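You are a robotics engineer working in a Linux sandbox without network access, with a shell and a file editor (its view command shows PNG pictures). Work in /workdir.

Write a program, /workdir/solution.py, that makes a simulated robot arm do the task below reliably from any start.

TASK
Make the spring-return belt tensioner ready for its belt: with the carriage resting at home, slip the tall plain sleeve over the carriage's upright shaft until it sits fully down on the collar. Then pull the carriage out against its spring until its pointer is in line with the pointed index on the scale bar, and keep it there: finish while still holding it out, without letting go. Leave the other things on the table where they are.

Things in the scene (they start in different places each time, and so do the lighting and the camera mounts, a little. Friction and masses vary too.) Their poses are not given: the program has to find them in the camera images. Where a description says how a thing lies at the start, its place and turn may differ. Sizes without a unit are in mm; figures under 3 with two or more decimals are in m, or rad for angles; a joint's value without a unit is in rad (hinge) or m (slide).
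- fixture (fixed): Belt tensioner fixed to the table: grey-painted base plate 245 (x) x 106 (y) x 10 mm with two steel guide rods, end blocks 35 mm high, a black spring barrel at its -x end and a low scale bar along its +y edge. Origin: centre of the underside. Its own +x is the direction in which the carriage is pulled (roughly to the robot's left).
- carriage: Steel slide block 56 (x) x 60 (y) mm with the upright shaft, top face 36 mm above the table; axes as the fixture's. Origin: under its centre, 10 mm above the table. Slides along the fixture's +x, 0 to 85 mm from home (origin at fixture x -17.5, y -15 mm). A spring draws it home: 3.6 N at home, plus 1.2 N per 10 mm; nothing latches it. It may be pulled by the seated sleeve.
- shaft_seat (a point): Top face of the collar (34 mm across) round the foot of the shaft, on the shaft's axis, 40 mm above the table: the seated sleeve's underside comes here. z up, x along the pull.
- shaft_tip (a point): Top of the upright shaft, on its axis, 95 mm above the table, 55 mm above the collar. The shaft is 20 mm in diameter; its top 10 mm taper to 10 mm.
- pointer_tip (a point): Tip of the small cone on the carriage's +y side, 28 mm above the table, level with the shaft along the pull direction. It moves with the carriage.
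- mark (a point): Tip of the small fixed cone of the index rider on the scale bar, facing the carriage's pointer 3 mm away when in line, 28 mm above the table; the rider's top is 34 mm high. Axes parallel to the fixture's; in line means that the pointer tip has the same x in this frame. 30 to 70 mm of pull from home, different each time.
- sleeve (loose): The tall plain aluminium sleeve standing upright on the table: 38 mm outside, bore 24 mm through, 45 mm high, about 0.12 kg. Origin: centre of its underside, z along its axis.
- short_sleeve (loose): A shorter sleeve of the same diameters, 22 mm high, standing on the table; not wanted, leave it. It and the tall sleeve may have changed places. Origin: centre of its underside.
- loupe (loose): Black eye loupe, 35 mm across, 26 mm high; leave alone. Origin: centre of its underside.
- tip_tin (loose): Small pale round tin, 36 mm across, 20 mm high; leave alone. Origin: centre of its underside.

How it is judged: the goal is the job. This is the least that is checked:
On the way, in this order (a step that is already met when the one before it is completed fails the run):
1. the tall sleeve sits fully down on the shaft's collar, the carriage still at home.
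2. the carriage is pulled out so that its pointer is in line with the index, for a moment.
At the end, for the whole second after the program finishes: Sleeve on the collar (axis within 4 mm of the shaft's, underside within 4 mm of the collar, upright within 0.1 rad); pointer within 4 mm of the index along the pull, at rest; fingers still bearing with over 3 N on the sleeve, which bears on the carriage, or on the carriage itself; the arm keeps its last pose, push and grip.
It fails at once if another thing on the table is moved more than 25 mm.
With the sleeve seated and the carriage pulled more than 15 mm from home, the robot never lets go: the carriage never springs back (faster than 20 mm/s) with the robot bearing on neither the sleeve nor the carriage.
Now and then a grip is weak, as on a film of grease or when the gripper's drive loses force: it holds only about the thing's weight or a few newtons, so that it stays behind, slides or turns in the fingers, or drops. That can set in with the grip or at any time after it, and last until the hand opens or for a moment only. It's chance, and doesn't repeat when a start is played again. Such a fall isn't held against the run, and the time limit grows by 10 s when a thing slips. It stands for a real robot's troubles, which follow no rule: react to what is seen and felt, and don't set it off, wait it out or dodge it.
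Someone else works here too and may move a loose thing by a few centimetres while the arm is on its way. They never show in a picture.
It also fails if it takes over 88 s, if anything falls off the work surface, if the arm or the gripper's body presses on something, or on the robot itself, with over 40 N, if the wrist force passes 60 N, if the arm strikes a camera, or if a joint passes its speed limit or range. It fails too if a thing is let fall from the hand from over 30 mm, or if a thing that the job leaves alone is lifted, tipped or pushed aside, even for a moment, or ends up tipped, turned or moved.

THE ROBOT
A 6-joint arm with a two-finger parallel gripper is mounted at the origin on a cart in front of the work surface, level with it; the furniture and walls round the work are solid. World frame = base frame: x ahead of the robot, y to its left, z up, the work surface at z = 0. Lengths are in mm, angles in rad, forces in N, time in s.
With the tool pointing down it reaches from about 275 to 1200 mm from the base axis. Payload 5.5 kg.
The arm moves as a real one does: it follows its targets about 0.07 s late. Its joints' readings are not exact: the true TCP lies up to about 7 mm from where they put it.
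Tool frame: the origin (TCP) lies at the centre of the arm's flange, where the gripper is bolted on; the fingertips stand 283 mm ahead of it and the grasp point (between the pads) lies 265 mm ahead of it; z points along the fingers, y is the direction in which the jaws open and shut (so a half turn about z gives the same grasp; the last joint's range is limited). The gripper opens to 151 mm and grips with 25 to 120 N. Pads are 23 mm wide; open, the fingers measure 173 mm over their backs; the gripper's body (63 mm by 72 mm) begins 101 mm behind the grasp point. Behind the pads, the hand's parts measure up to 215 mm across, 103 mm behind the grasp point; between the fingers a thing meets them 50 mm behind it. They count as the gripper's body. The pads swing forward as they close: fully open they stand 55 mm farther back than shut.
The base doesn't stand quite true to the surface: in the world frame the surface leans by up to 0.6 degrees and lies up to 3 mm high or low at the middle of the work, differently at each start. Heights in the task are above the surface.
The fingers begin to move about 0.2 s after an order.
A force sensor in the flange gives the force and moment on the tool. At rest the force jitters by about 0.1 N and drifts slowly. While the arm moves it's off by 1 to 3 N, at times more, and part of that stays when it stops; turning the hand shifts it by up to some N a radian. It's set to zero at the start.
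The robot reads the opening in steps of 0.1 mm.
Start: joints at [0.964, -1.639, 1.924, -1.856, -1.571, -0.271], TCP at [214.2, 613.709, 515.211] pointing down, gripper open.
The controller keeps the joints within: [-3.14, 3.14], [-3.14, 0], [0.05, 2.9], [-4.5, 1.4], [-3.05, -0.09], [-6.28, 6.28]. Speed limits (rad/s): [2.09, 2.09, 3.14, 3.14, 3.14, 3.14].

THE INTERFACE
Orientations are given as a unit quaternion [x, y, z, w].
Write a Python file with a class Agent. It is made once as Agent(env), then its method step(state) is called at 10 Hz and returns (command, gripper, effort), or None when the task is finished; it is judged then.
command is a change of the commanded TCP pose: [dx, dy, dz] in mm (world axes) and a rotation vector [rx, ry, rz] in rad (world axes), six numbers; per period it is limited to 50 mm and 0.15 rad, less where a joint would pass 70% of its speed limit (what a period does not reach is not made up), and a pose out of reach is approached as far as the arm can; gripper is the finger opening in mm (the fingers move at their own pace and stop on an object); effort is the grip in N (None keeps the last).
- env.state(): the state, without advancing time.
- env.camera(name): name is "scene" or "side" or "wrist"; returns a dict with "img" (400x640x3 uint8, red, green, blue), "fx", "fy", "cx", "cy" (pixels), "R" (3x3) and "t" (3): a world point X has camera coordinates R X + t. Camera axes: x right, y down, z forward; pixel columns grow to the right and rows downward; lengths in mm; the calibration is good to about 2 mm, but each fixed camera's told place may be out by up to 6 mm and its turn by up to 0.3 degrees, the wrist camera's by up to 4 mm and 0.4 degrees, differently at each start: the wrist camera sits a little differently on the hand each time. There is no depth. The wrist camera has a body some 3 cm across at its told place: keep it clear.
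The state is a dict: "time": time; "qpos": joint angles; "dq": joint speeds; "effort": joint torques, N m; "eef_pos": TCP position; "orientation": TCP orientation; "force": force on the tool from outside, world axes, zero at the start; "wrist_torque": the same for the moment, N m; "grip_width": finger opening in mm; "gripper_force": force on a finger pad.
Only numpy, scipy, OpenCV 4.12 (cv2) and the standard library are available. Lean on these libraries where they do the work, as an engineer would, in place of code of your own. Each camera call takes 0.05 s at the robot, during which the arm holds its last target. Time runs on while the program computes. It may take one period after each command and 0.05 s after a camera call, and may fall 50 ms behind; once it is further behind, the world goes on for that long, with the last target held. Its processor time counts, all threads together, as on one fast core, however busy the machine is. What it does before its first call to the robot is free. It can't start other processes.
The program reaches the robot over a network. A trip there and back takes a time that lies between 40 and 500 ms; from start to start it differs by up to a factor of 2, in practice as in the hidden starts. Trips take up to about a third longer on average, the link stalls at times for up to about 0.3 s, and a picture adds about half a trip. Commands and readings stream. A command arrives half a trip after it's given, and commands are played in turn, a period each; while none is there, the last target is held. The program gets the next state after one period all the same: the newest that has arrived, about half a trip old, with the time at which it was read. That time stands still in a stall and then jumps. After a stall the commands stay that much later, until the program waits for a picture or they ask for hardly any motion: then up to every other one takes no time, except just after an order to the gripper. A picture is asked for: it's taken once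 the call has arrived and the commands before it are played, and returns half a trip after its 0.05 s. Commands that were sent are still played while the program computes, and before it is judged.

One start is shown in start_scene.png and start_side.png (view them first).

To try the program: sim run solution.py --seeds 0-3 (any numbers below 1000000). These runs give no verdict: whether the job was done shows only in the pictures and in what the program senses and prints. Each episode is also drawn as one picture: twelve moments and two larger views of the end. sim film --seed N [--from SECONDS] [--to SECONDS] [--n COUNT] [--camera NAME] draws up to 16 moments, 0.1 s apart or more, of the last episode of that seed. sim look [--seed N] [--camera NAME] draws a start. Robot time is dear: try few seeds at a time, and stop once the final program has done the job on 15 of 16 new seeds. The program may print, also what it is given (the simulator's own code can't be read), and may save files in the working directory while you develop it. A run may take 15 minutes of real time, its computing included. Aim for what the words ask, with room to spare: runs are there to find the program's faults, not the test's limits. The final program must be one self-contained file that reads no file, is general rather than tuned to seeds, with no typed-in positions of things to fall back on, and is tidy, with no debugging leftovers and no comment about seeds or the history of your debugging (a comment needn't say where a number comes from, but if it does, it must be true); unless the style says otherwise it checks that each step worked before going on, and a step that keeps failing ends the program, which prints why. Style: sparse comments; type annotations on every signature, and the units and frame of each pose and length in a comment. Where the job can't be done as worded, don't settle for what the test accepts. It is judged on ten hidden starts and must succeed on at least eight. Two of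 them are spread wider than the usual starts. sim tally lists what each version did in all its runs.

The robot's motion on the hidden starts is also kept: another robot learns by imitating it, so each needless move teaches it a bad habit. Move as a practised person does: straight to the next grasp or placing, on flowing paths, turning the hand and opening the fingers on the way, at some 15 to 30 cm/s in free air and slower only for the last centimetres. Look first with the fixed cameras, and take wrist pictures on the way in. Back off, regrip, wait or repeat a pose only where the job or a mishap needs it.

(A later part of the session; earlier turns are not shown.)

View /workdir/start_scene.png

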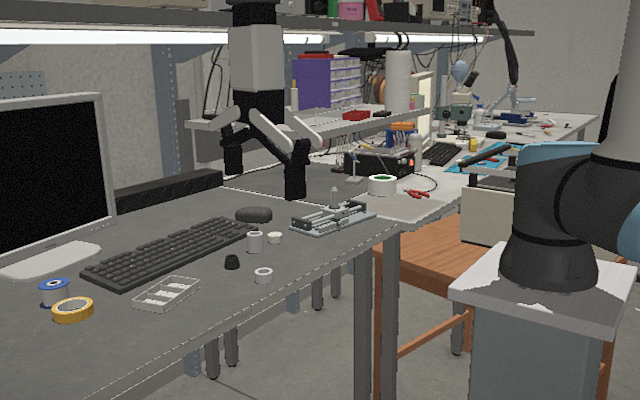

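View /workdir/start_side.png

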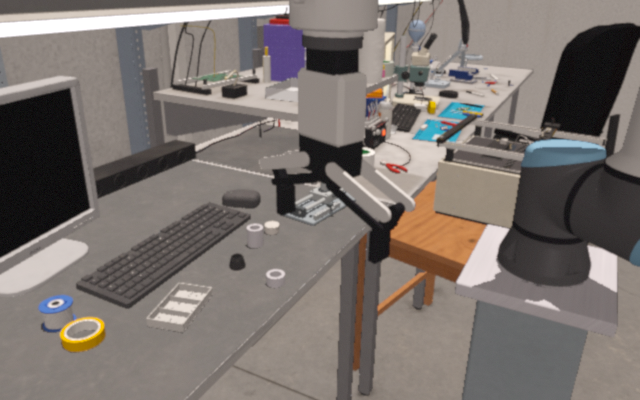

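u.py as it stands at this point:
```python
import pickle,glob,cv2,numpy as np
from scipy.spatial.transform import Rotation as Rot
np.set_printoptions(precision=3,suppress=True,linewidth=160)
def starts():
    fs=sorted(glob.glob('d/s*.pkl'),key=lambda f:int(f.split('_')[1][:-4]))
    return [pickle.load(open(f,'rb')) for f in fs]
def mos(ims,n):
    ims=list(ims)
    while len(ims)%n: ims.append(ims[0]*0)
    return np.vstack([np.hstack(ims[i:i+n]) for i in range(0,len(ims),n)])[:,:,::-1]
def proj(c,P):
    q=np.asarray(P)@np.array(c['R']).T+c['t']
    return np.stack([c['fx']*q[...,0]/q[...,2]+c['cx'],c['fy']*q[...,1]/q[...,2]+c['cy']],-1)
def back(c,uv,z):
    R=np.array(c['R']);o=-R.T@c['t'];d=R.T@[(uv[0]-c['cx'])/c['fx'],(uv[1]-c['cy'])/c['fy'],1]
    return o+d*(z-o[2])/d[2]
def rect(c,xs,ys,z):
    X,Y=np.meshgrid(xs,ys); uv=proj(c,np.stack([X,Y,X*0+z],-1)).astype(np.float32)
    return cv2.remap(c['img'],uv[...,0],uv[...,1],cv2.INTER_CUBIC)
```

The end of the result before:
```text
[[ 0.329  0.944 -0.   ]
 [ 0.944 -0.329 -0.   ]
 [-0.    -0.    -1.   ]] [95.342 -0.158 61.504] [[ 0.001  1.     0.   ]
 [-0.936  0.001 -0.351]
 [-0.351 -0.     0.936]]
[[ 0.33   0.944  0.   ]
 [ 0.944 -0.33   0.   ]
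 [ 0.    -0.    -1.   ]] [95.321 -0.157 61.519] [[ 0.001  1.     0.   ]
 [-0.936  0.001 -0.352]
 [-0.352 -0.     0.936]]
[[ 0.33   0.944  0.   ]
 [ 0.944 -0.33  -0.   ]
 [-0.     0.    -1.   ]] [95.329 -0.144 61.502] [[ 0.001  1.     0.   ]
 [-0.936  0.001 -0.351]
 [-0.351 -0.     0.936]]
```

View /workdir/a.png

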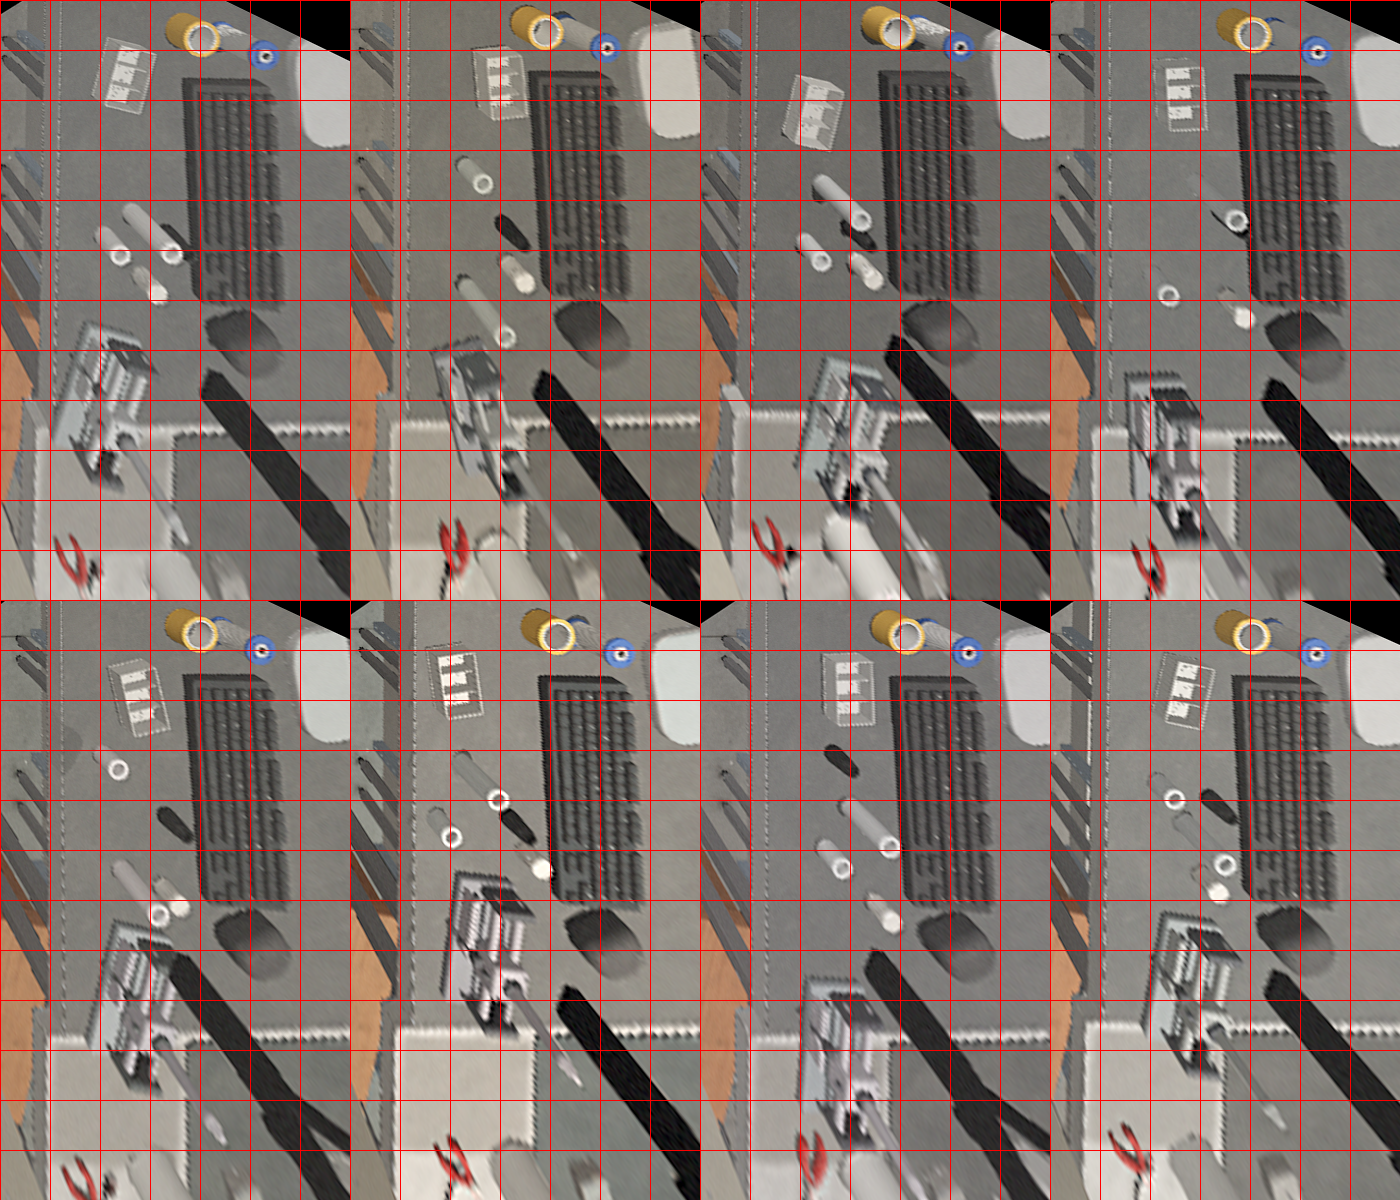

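```bash
cd /workdir; cat > p1.py <<'E'
import numpy as np, pickle, time, os
from scipy.spatial.transform import Rotation as Rot
def down(y): return Rot.from_euler('z',y,degrees=True)*Rot.from_euler('x',np.pi)
class Agent:
    def __init__(s, env): s.env=env; s.g=None; s.out=[]; s.log=[]
    def step(s, st):
        s.st=st; s.log.append(st)
        if s.g is None: s.g=s.run()
        return next(s.g,None)
    def mv(s,p,yaw,w):
        d=np.array(p)-s.p; r=(down(yaw)*s.r.inv()).as_rotvec()
        n=int(max(np.linalg.norm(d)/20,np.linalg.norm(r)/.08,6))
        u=np.diff((1-np.cos(np.linspace(0,np.pi,n+1)))/2)
        for k in u: yield (np.r_[d*k,r*k],w,40)
        for k in range(5): yield (np.zeros(6),w,40)
        s.p=np.array(p,float); s.r=down(yaw)
        c=s.env.camera('wrist'); c['st']=s.env.state(); s.out.append(c); print(c['st']['time'],c['st']['eef_pos'],c['st']['force'],c['st']['grip_width'],c['st']['qpos'])
    def run(s):
        s.p=s.st['eef_pos'].copy(); s.r=Rot.from_quat(s.st['orientation'])
        s.out.append(s.env.camera('scene'));s.out.append(s.env.camera('side'))
        yield from s.mv([560,280,420],180,75)
        yield from s.mv([580,0,430],180,38)
        yield from s.mv([620,-80,400],180,38)
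        s.out.append(s.env.camera('scene'));s.out.append(s.env.camera('side'))
        yield from s.mv([620,-80,345],180,150)
        yield from s.mv([530,-140,345],90,150)
        pickle.dump((s.out,s.log),open(f'/workdir/d/w_{os.getpid()}.pkl','wb'))
E
sim run p1.py --seeds 0-2; cat > v2.py <<'E'
from u import *
W=[pickle.load(open(f,'rb'))[0] for f in sorted(glob.glob('d/w_*'))]
cv2.imwrite('a.png',mos([w[i]['img'] for i in (2,3,4,7,8) for w in W],3))
E
python3 v2.py
```

View /workdir/a.png

```text
seed 0: ran (16.12 s)
  peaks (forces smoothed over 0.04 s; joint_speed as a share of its limit): {'wrist_N': 5.11, 'joint_speed': 0.56}
  printed:
    4.5583 [559.99502656 280.01559564 420.04995521] [-7.29856254 -6.21678273 -0.14855156] 74.936 [ 0.18205498 -1.61746559  2.0837833  -2.03712337 -1.57079349 -2.95950323]
    7.0667 [5.80008024e+02 2.30865855e-02 4.30044850e+02] [-7.26985127 -6.12312264  0.02170648] 37.943999999999996 [-0.30464776 -1.70838612  2.14527359 -2.00770316 -1.57079984 -3.44621992]
    8.775 [619.99534825 -79.96757458 400.03095812] [-6.87048654 -6.24715353 -0.03633392] 37.943999999999996 [-0.41033486 -1.60149874  2.10822821 -2.07752369 -1.57082147 -3.55194859]
    11.6083 [619.99793249 -79.9914189  345.031491  ] [-7.50227394 -6.72288807 -0.64660247] 150.008 [-0.4103769  -1.5446706   2.16558427 -2.19169522 -1.57078362 -3.55193872]
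    14.6583 [ 530.00020177 -139.97162163  345.01357918] [-2.75885745  0.82014226 -0.07140901] 150.008 [-0.58121709 -1.68038974  2.29389137 -2.18427562 -1.57075717 -2.15198376]
seed 1: ran (14.47 s)
  peaks (forces smoothed over 0.04 s; joint_speed as a share of its limit): {'wrist_N': 4.44, 'joint_speed': 0.56}
  printed:
    4.0417 [560.00141388 279.98769522 419.99102079] [-0.38247529  7.63350412  0.09804715] 74.936 [ 0.18200862 -1.6174254   2.08385591 -2.03721484 -1.57079959 -2.95958526]
    6.3583 [ 5.79999939e+02 -1.34730093e-02  4.30012255e+02] [3.77420532e-03 7.06829503e+00 6.18046231e-02] 37.943999999999996 [-0.30471306 -1.70837002  2.14531535 -2.00772757 -1.57080989 -3.44633415]
    7.8917 [620.0134848  -80.01529306 400.01896101] [-0.47419526  6.83405665  0.35889605] 37.943999999999996 [-0.41040108 -1.60144788  2.10820411 -2.07755386 -1.57079368 -3.55201536]
    10.2333 [619.99706951 -79.98307731 345.01654686] [-0.38575196  6.76545869  0.71561883] 150.008 [-0.41037015 -1.54465988  2.16561424 -2.19177026 -1.57075574 -3.55199295]
    13.0333 [ 530.02265647 -140.01043564  345.01146017] [1.34918903 1.83220943 0.7531298 ] 150.008 [-0.58124905 -1.68032762  2.29385144 -2.18433179 -1.57078717 -2.15207546]
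seed 2: ran (15.84 s)
  peaks (forces smoothed over 0.04 s; joint_speed as a share of its limit): {'wrist_N': 3.5, 'joint_speed': 0.56}; upsets: ['sleeve was moved 19 mm at 2.9 s']
  printed:
    4.375 [560.01777691 280.00658406 420.01418333] [-1.5298275   2.21071218  0.42585946] 74.936 [ 0.18204206 -1.61739824  2.08377407 -2.03711434 -1.57083816 -2.9595416 ]
    6.9167 [ 5.80014316e+02 -1.28937691e-02  4.30014749e+02] [-0.36344997  1.88070459 -0.03602547] 37.943999999999996 [-0.30470643 -1.70834269  2.14527999 -2.00768658 -1.57079959 -3.4462572 ]
    8.6167 [620.01594566 -80.00298515 399.98760168] [-1.32010862  1.752531    0.30836205] 37.943999999999996 [-0.41037765 -1.60141064  2.10821378 -2.07752877 -1.57080911 -3.55196987]
    11.4083 [620.00705651 -79.99204759 345.01569562] [-1.009109    1.4638053   0.28759215] 150.008 [-0.41036085 -1.54463239  2.16556918 -2.19168123 -1.57084004 -3.55196619]
    14.3833 [ 530.02488887 -140.00635704  345.01972919] [ 0.99972355  0.43482832 -0.35071231] 150.008 [-0.58124495 -1.6803348   2.29382827 -2.18425629 -1.5707657  -2.15204886]
seed 0 drawn, picture: /workdir/pics/film_23_0.png
seed 1 drawn, picture: /workdir/pics/film_23_1.png
seed 2 drawn, picture: /workdir/pics/film_23_2.png
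3 run
```

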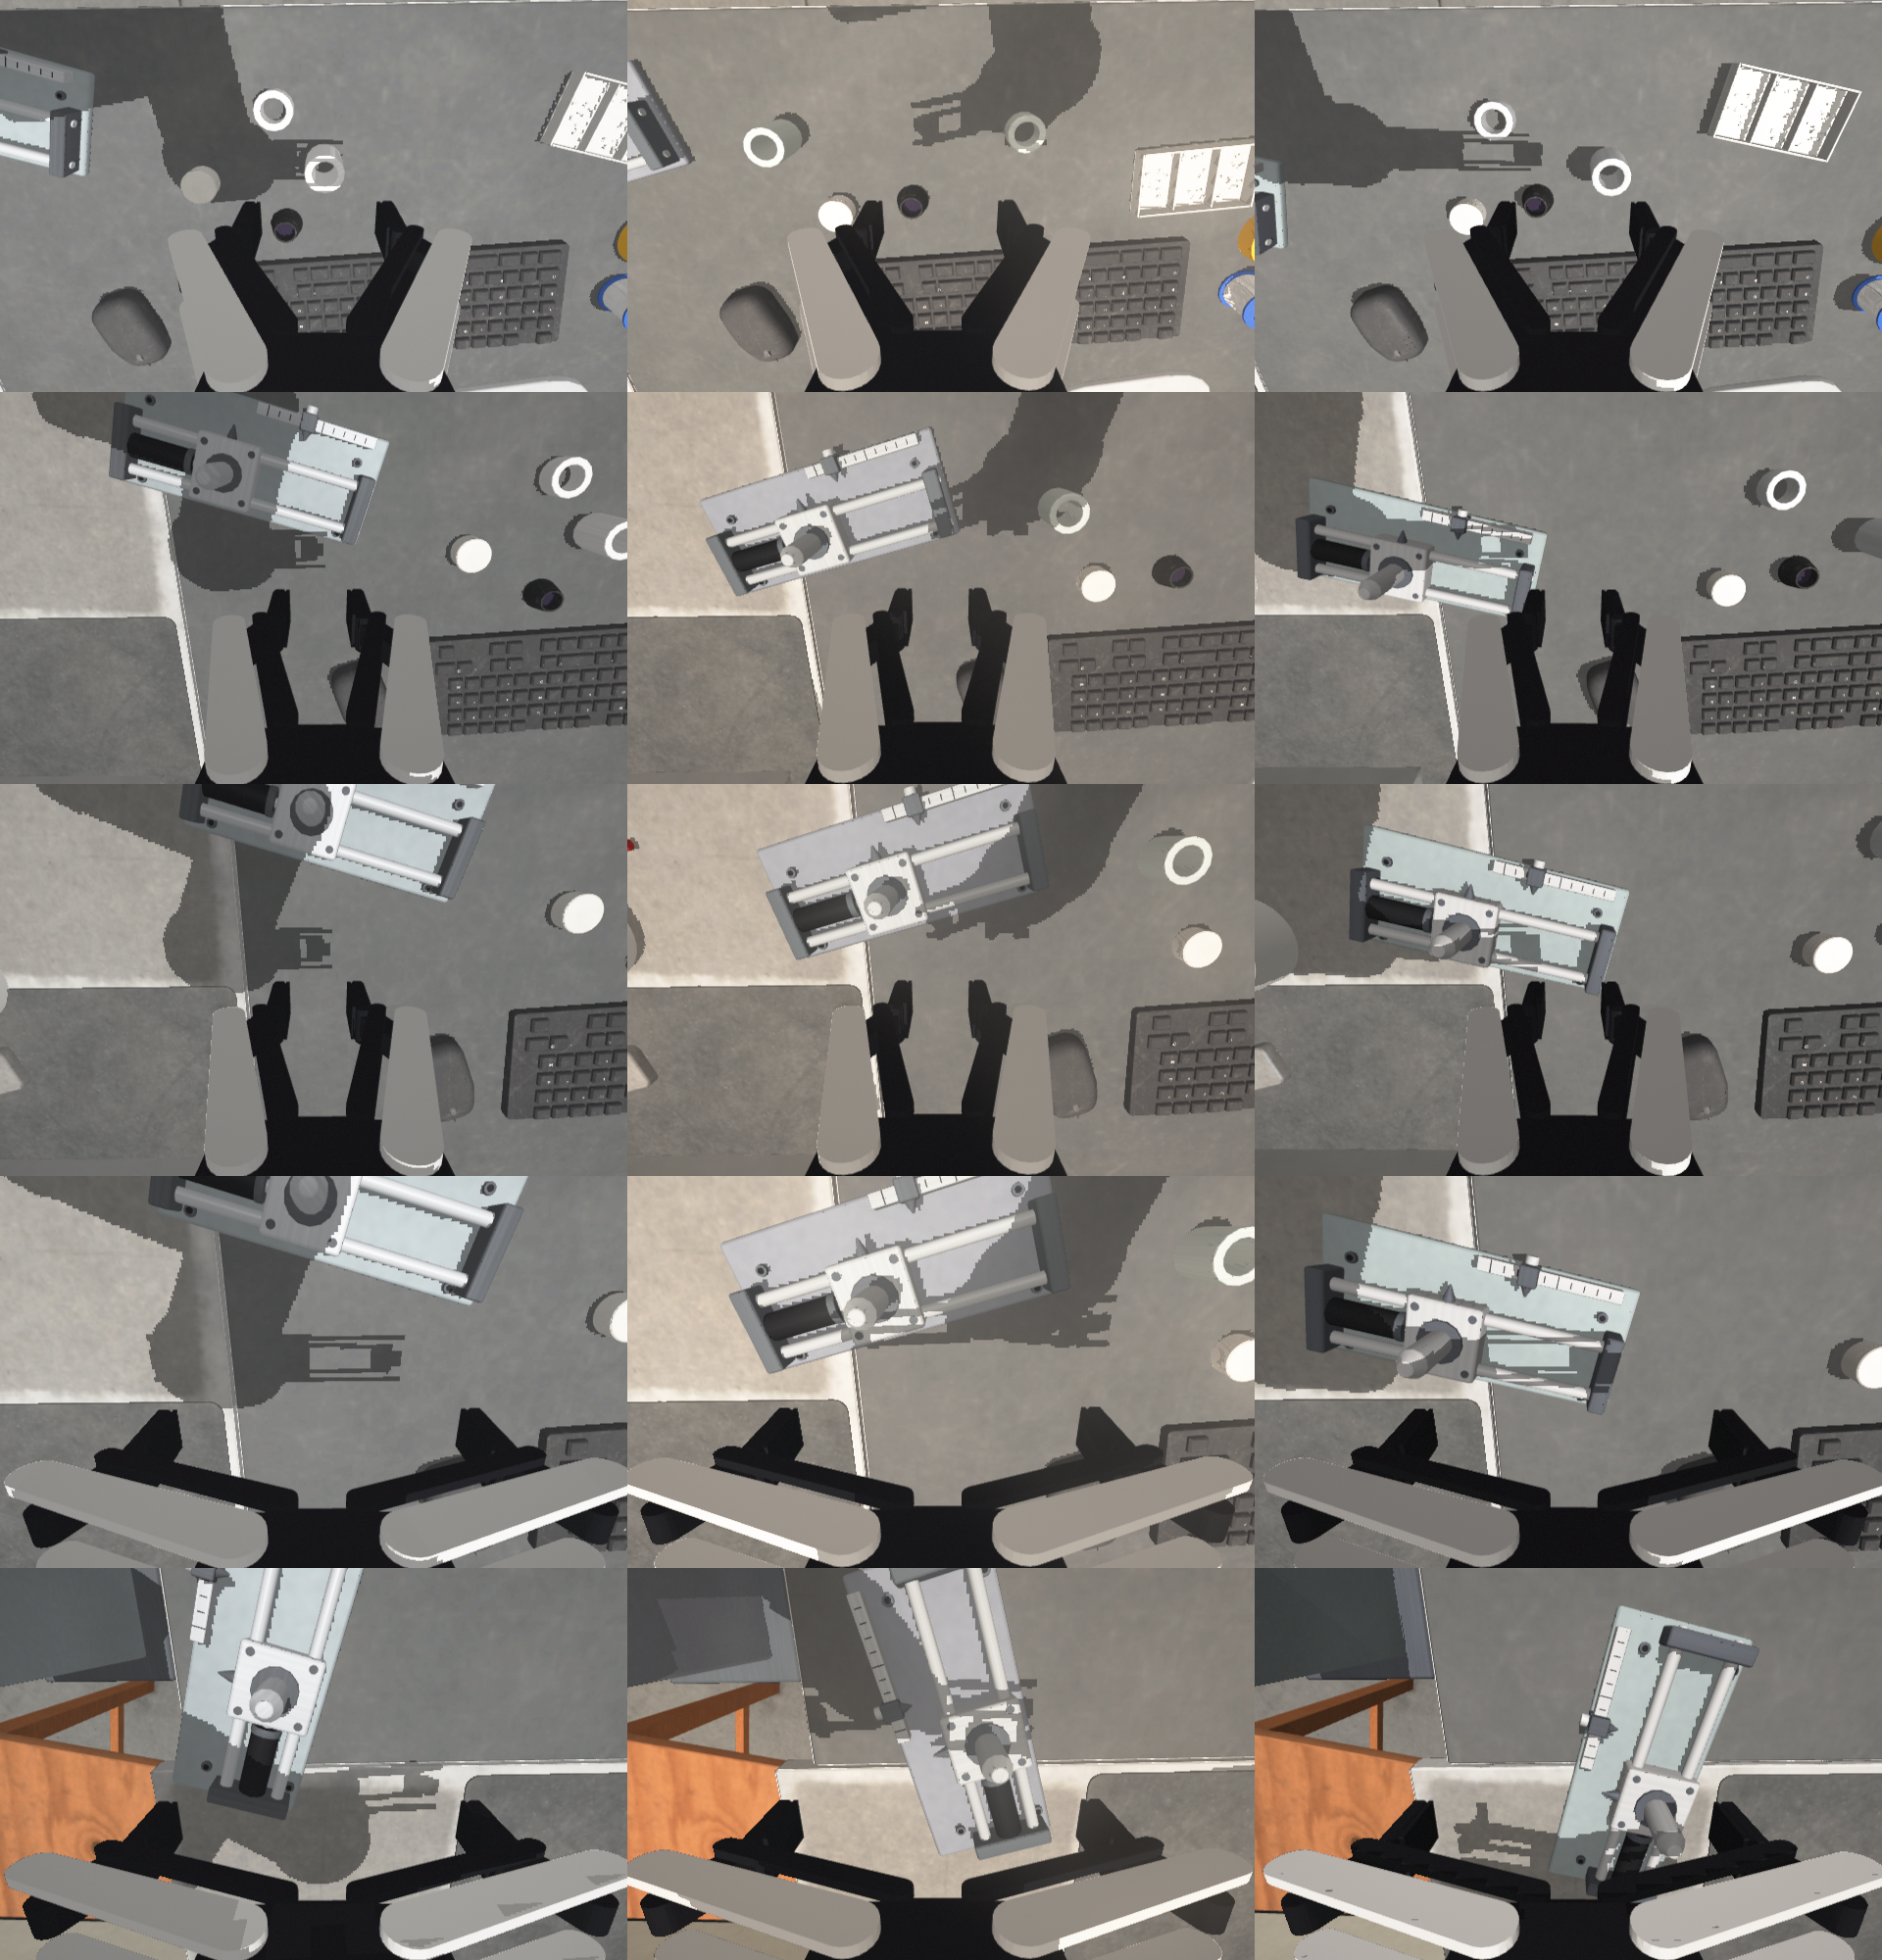

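```bash
cd /workdir; cat > v3.py <<'E'
from u import *
W=[pickle.load(open(f,'rb'))[0] for f in sorted(glob.glob('d/w_*'))]
z=lambda im:cv2.resize(im,None,fx=4,fy=4,interpolation=cv2.INTER_CUBIC)
cv2.imwrite('a.png',mos([z(W[1][7]['img'][0:250,70:470]),z(W[2][7]['img'][0:250,20:420])],1))
E
python3 v3.py
```

View /workdir/a.png

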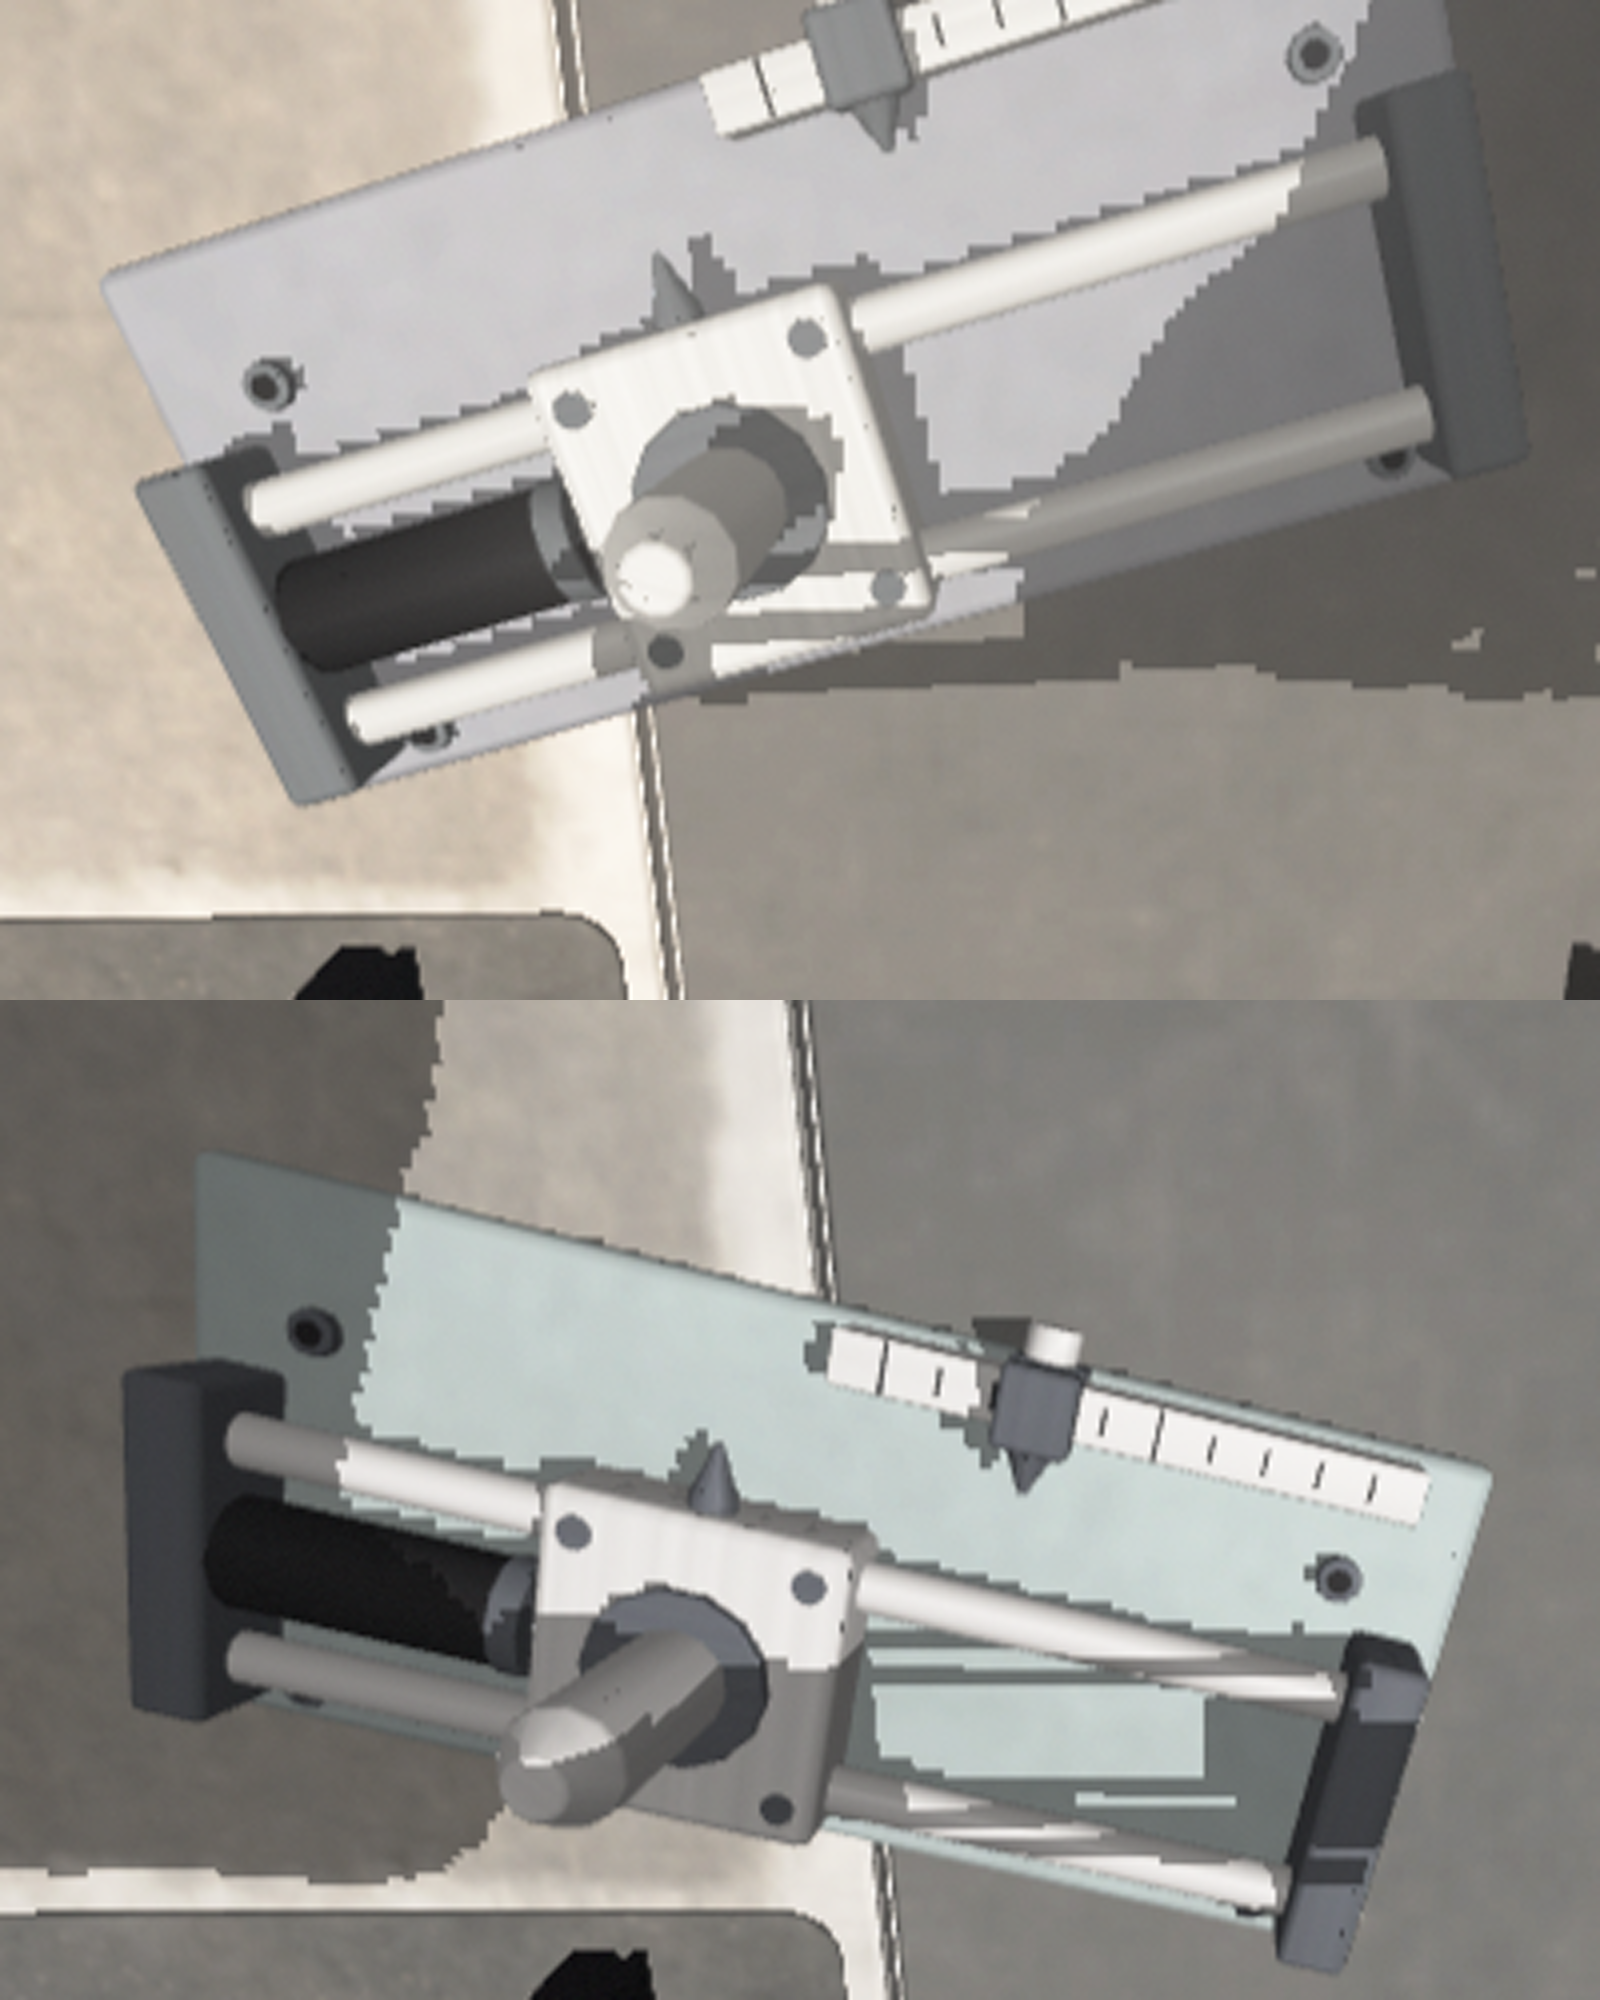

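```bash
cd /workdir; cat > v4.py <<'E'
from u import *
from scipy.optimize import least_squares
W=[pickle.load(open(f,'rb'))[0] for f in sorted(glob.glob('d/w_*'))]
A=lambda x,y:np.array([(x+.5)/4-.5+70,(y+.5)/4-.5]); B=lambda x,y:np.array([(x+.5)/4-.5+20,(y-1000+.5)/4-.5])
def pts(a,b):
    return [[((-122.5,53,9.5),A(98,276)),((-17.5,-15,95),A(654,579)),((-17.5-a,-15+b,36),A(572,410)),((-17.5+a,-15+b,36),A(806,338)),((-17.5+a,-15-b,36),A(887,587)),((-17.5-a,-15-b,36),A(665,651)),((-45.5,15,35.5),A(527,374)),((10.5,15,35.5),A(836,281))],
    [((-122.5,53,9.5),B(197,1151)),((122.5,53,9.5),B(1494,1471)),((-17.5,-15,95),B(533,1795)),((-17.5-a,-15+b,36),B(573,1532)),((-17.5+a,-15+b,36),B(808,1587)),((-17.5+a,-15-b,36),B(776,1809)),((-17.5,-15,40),B(673,1680))]]
C=[W[1][7],W[2][7]]
def tf(p,X): return Rot.from_euler('xyz',p[3:]).apply(X)+p[:3]
def res(x):
    r=[]
    for i,l in enumerate(pts(*x[12:])):
        p=x[6*i:6*i+6]
        r+= [(proj(C[i],tf(p,np.array([a for a,b in l])))-np.array([b for a,b in l])).ravel(),p[3:5]*30]
    return np.concatenate(r)
s=least_squares(res,[550,-80,0,0,0,1.8,570,-130,0,0,0,1.3,21,23]);print(s.x,s.fun)
ims=[]
for z in (10,22,35):
  for i in range(2):
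    X,Y=np.meshgrid(np.arange(-130,130,.25),np.arange(70,-70,-.25)); P=tf(s.x[6*i:6*i+6],np.stack([X,Y,X*0+z],-1).reshape(-1,3)).reshape(*X.shape,3)
    uv=proj(C[i],P).astype(np.float32); im=cv2.remap(C[i]['img'],uv[...,0],uv[...,1],cv2.INTER_CUBIC); im[::40,::2]=(255,0,0); im[::2,::40]=(255,0,0); ims.append(im)
cv2.imwrite('a.png',mos(ims,2))
def ray(i,uv):
    p=s.x[6*i:6*i+6];R=Rot.from_euler('xyz',p[3:]).inv()
    a=R.apply(back(C[i],uv,0)-p[:3]);b=R.apply(back(C[i],uv,100)-p[:3]);return a,(b-a)/np.linalg.norm(b-a)
def tri(a,b):
    M=0;v=0
    for o,d in (ray(0,A(*a)),ray(1,B(*b))):
        Q=np.eye(3)-np.outer(d,d);M=M+Q;v=v+Q@o
    return np.linalg.solve(M,v)
for n,a,b in [('screwL',(265,386),(310,1334)),('screwR',(1314,53),(1339,1581)),('ptr',(657,252),(720,1440)),('scale--',(719,136),(826,1379)),('scale-+',(699,75),(833,1328)),('blkL',(135,487),(123,1373)),('blkL2',(295,806),(132,1709)),('blkR',(1468,68),(1428,1680)),('blkR2',(1530,458),(1342,1976)),('rod',(255,509),(236,1437)),('rod2',(357,722),(236,1655)),('rodR',(1378,167),(1333,1695))]: print(n,tri(a,b))
E
python3 v4.py
```

View /workdir/a.png

```text
[ 548.402 -115.858   -7.41     0.007   -0.009    1.848  589.7   -157.375  -10.005    0.02    -0.024    1.338   21.226   22.341] [ 0.272 -0.389  0.287 -0.311  0.558 -0.21   0.535  0.213  0.316  0.418  0.411 -0.082 -1.43   0.418 -0.939  0.001  0.21  -0.267 -0.32  -0.059 -0.216  0.147
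 -0.226 -0.403  0.365  0.013  0.178  0.059  0.577 -0.069 -0.293  0.411  0.586 -0.711]
screwL [-99.43   26.224  13.914]
screwR [98.333 27.277 17.721]
ptr [-18.06   27.67   26.469]
scale-- [-2.    42.242 22.397]
scale-+ [-1.549 51.627 24.495]
blkL [-119.638   16.001   33.634]
blkL2 [-118.134  -46.724   36.288]
blkR [116.741  17.764  38.04 ]
blkR2 [117.696 -45.469  36.667]
rod [-106.601    6.334   23.591]
rod2 [-106.731  -36.907   23.527]
rodR [102.683   7.309  26.724]
```

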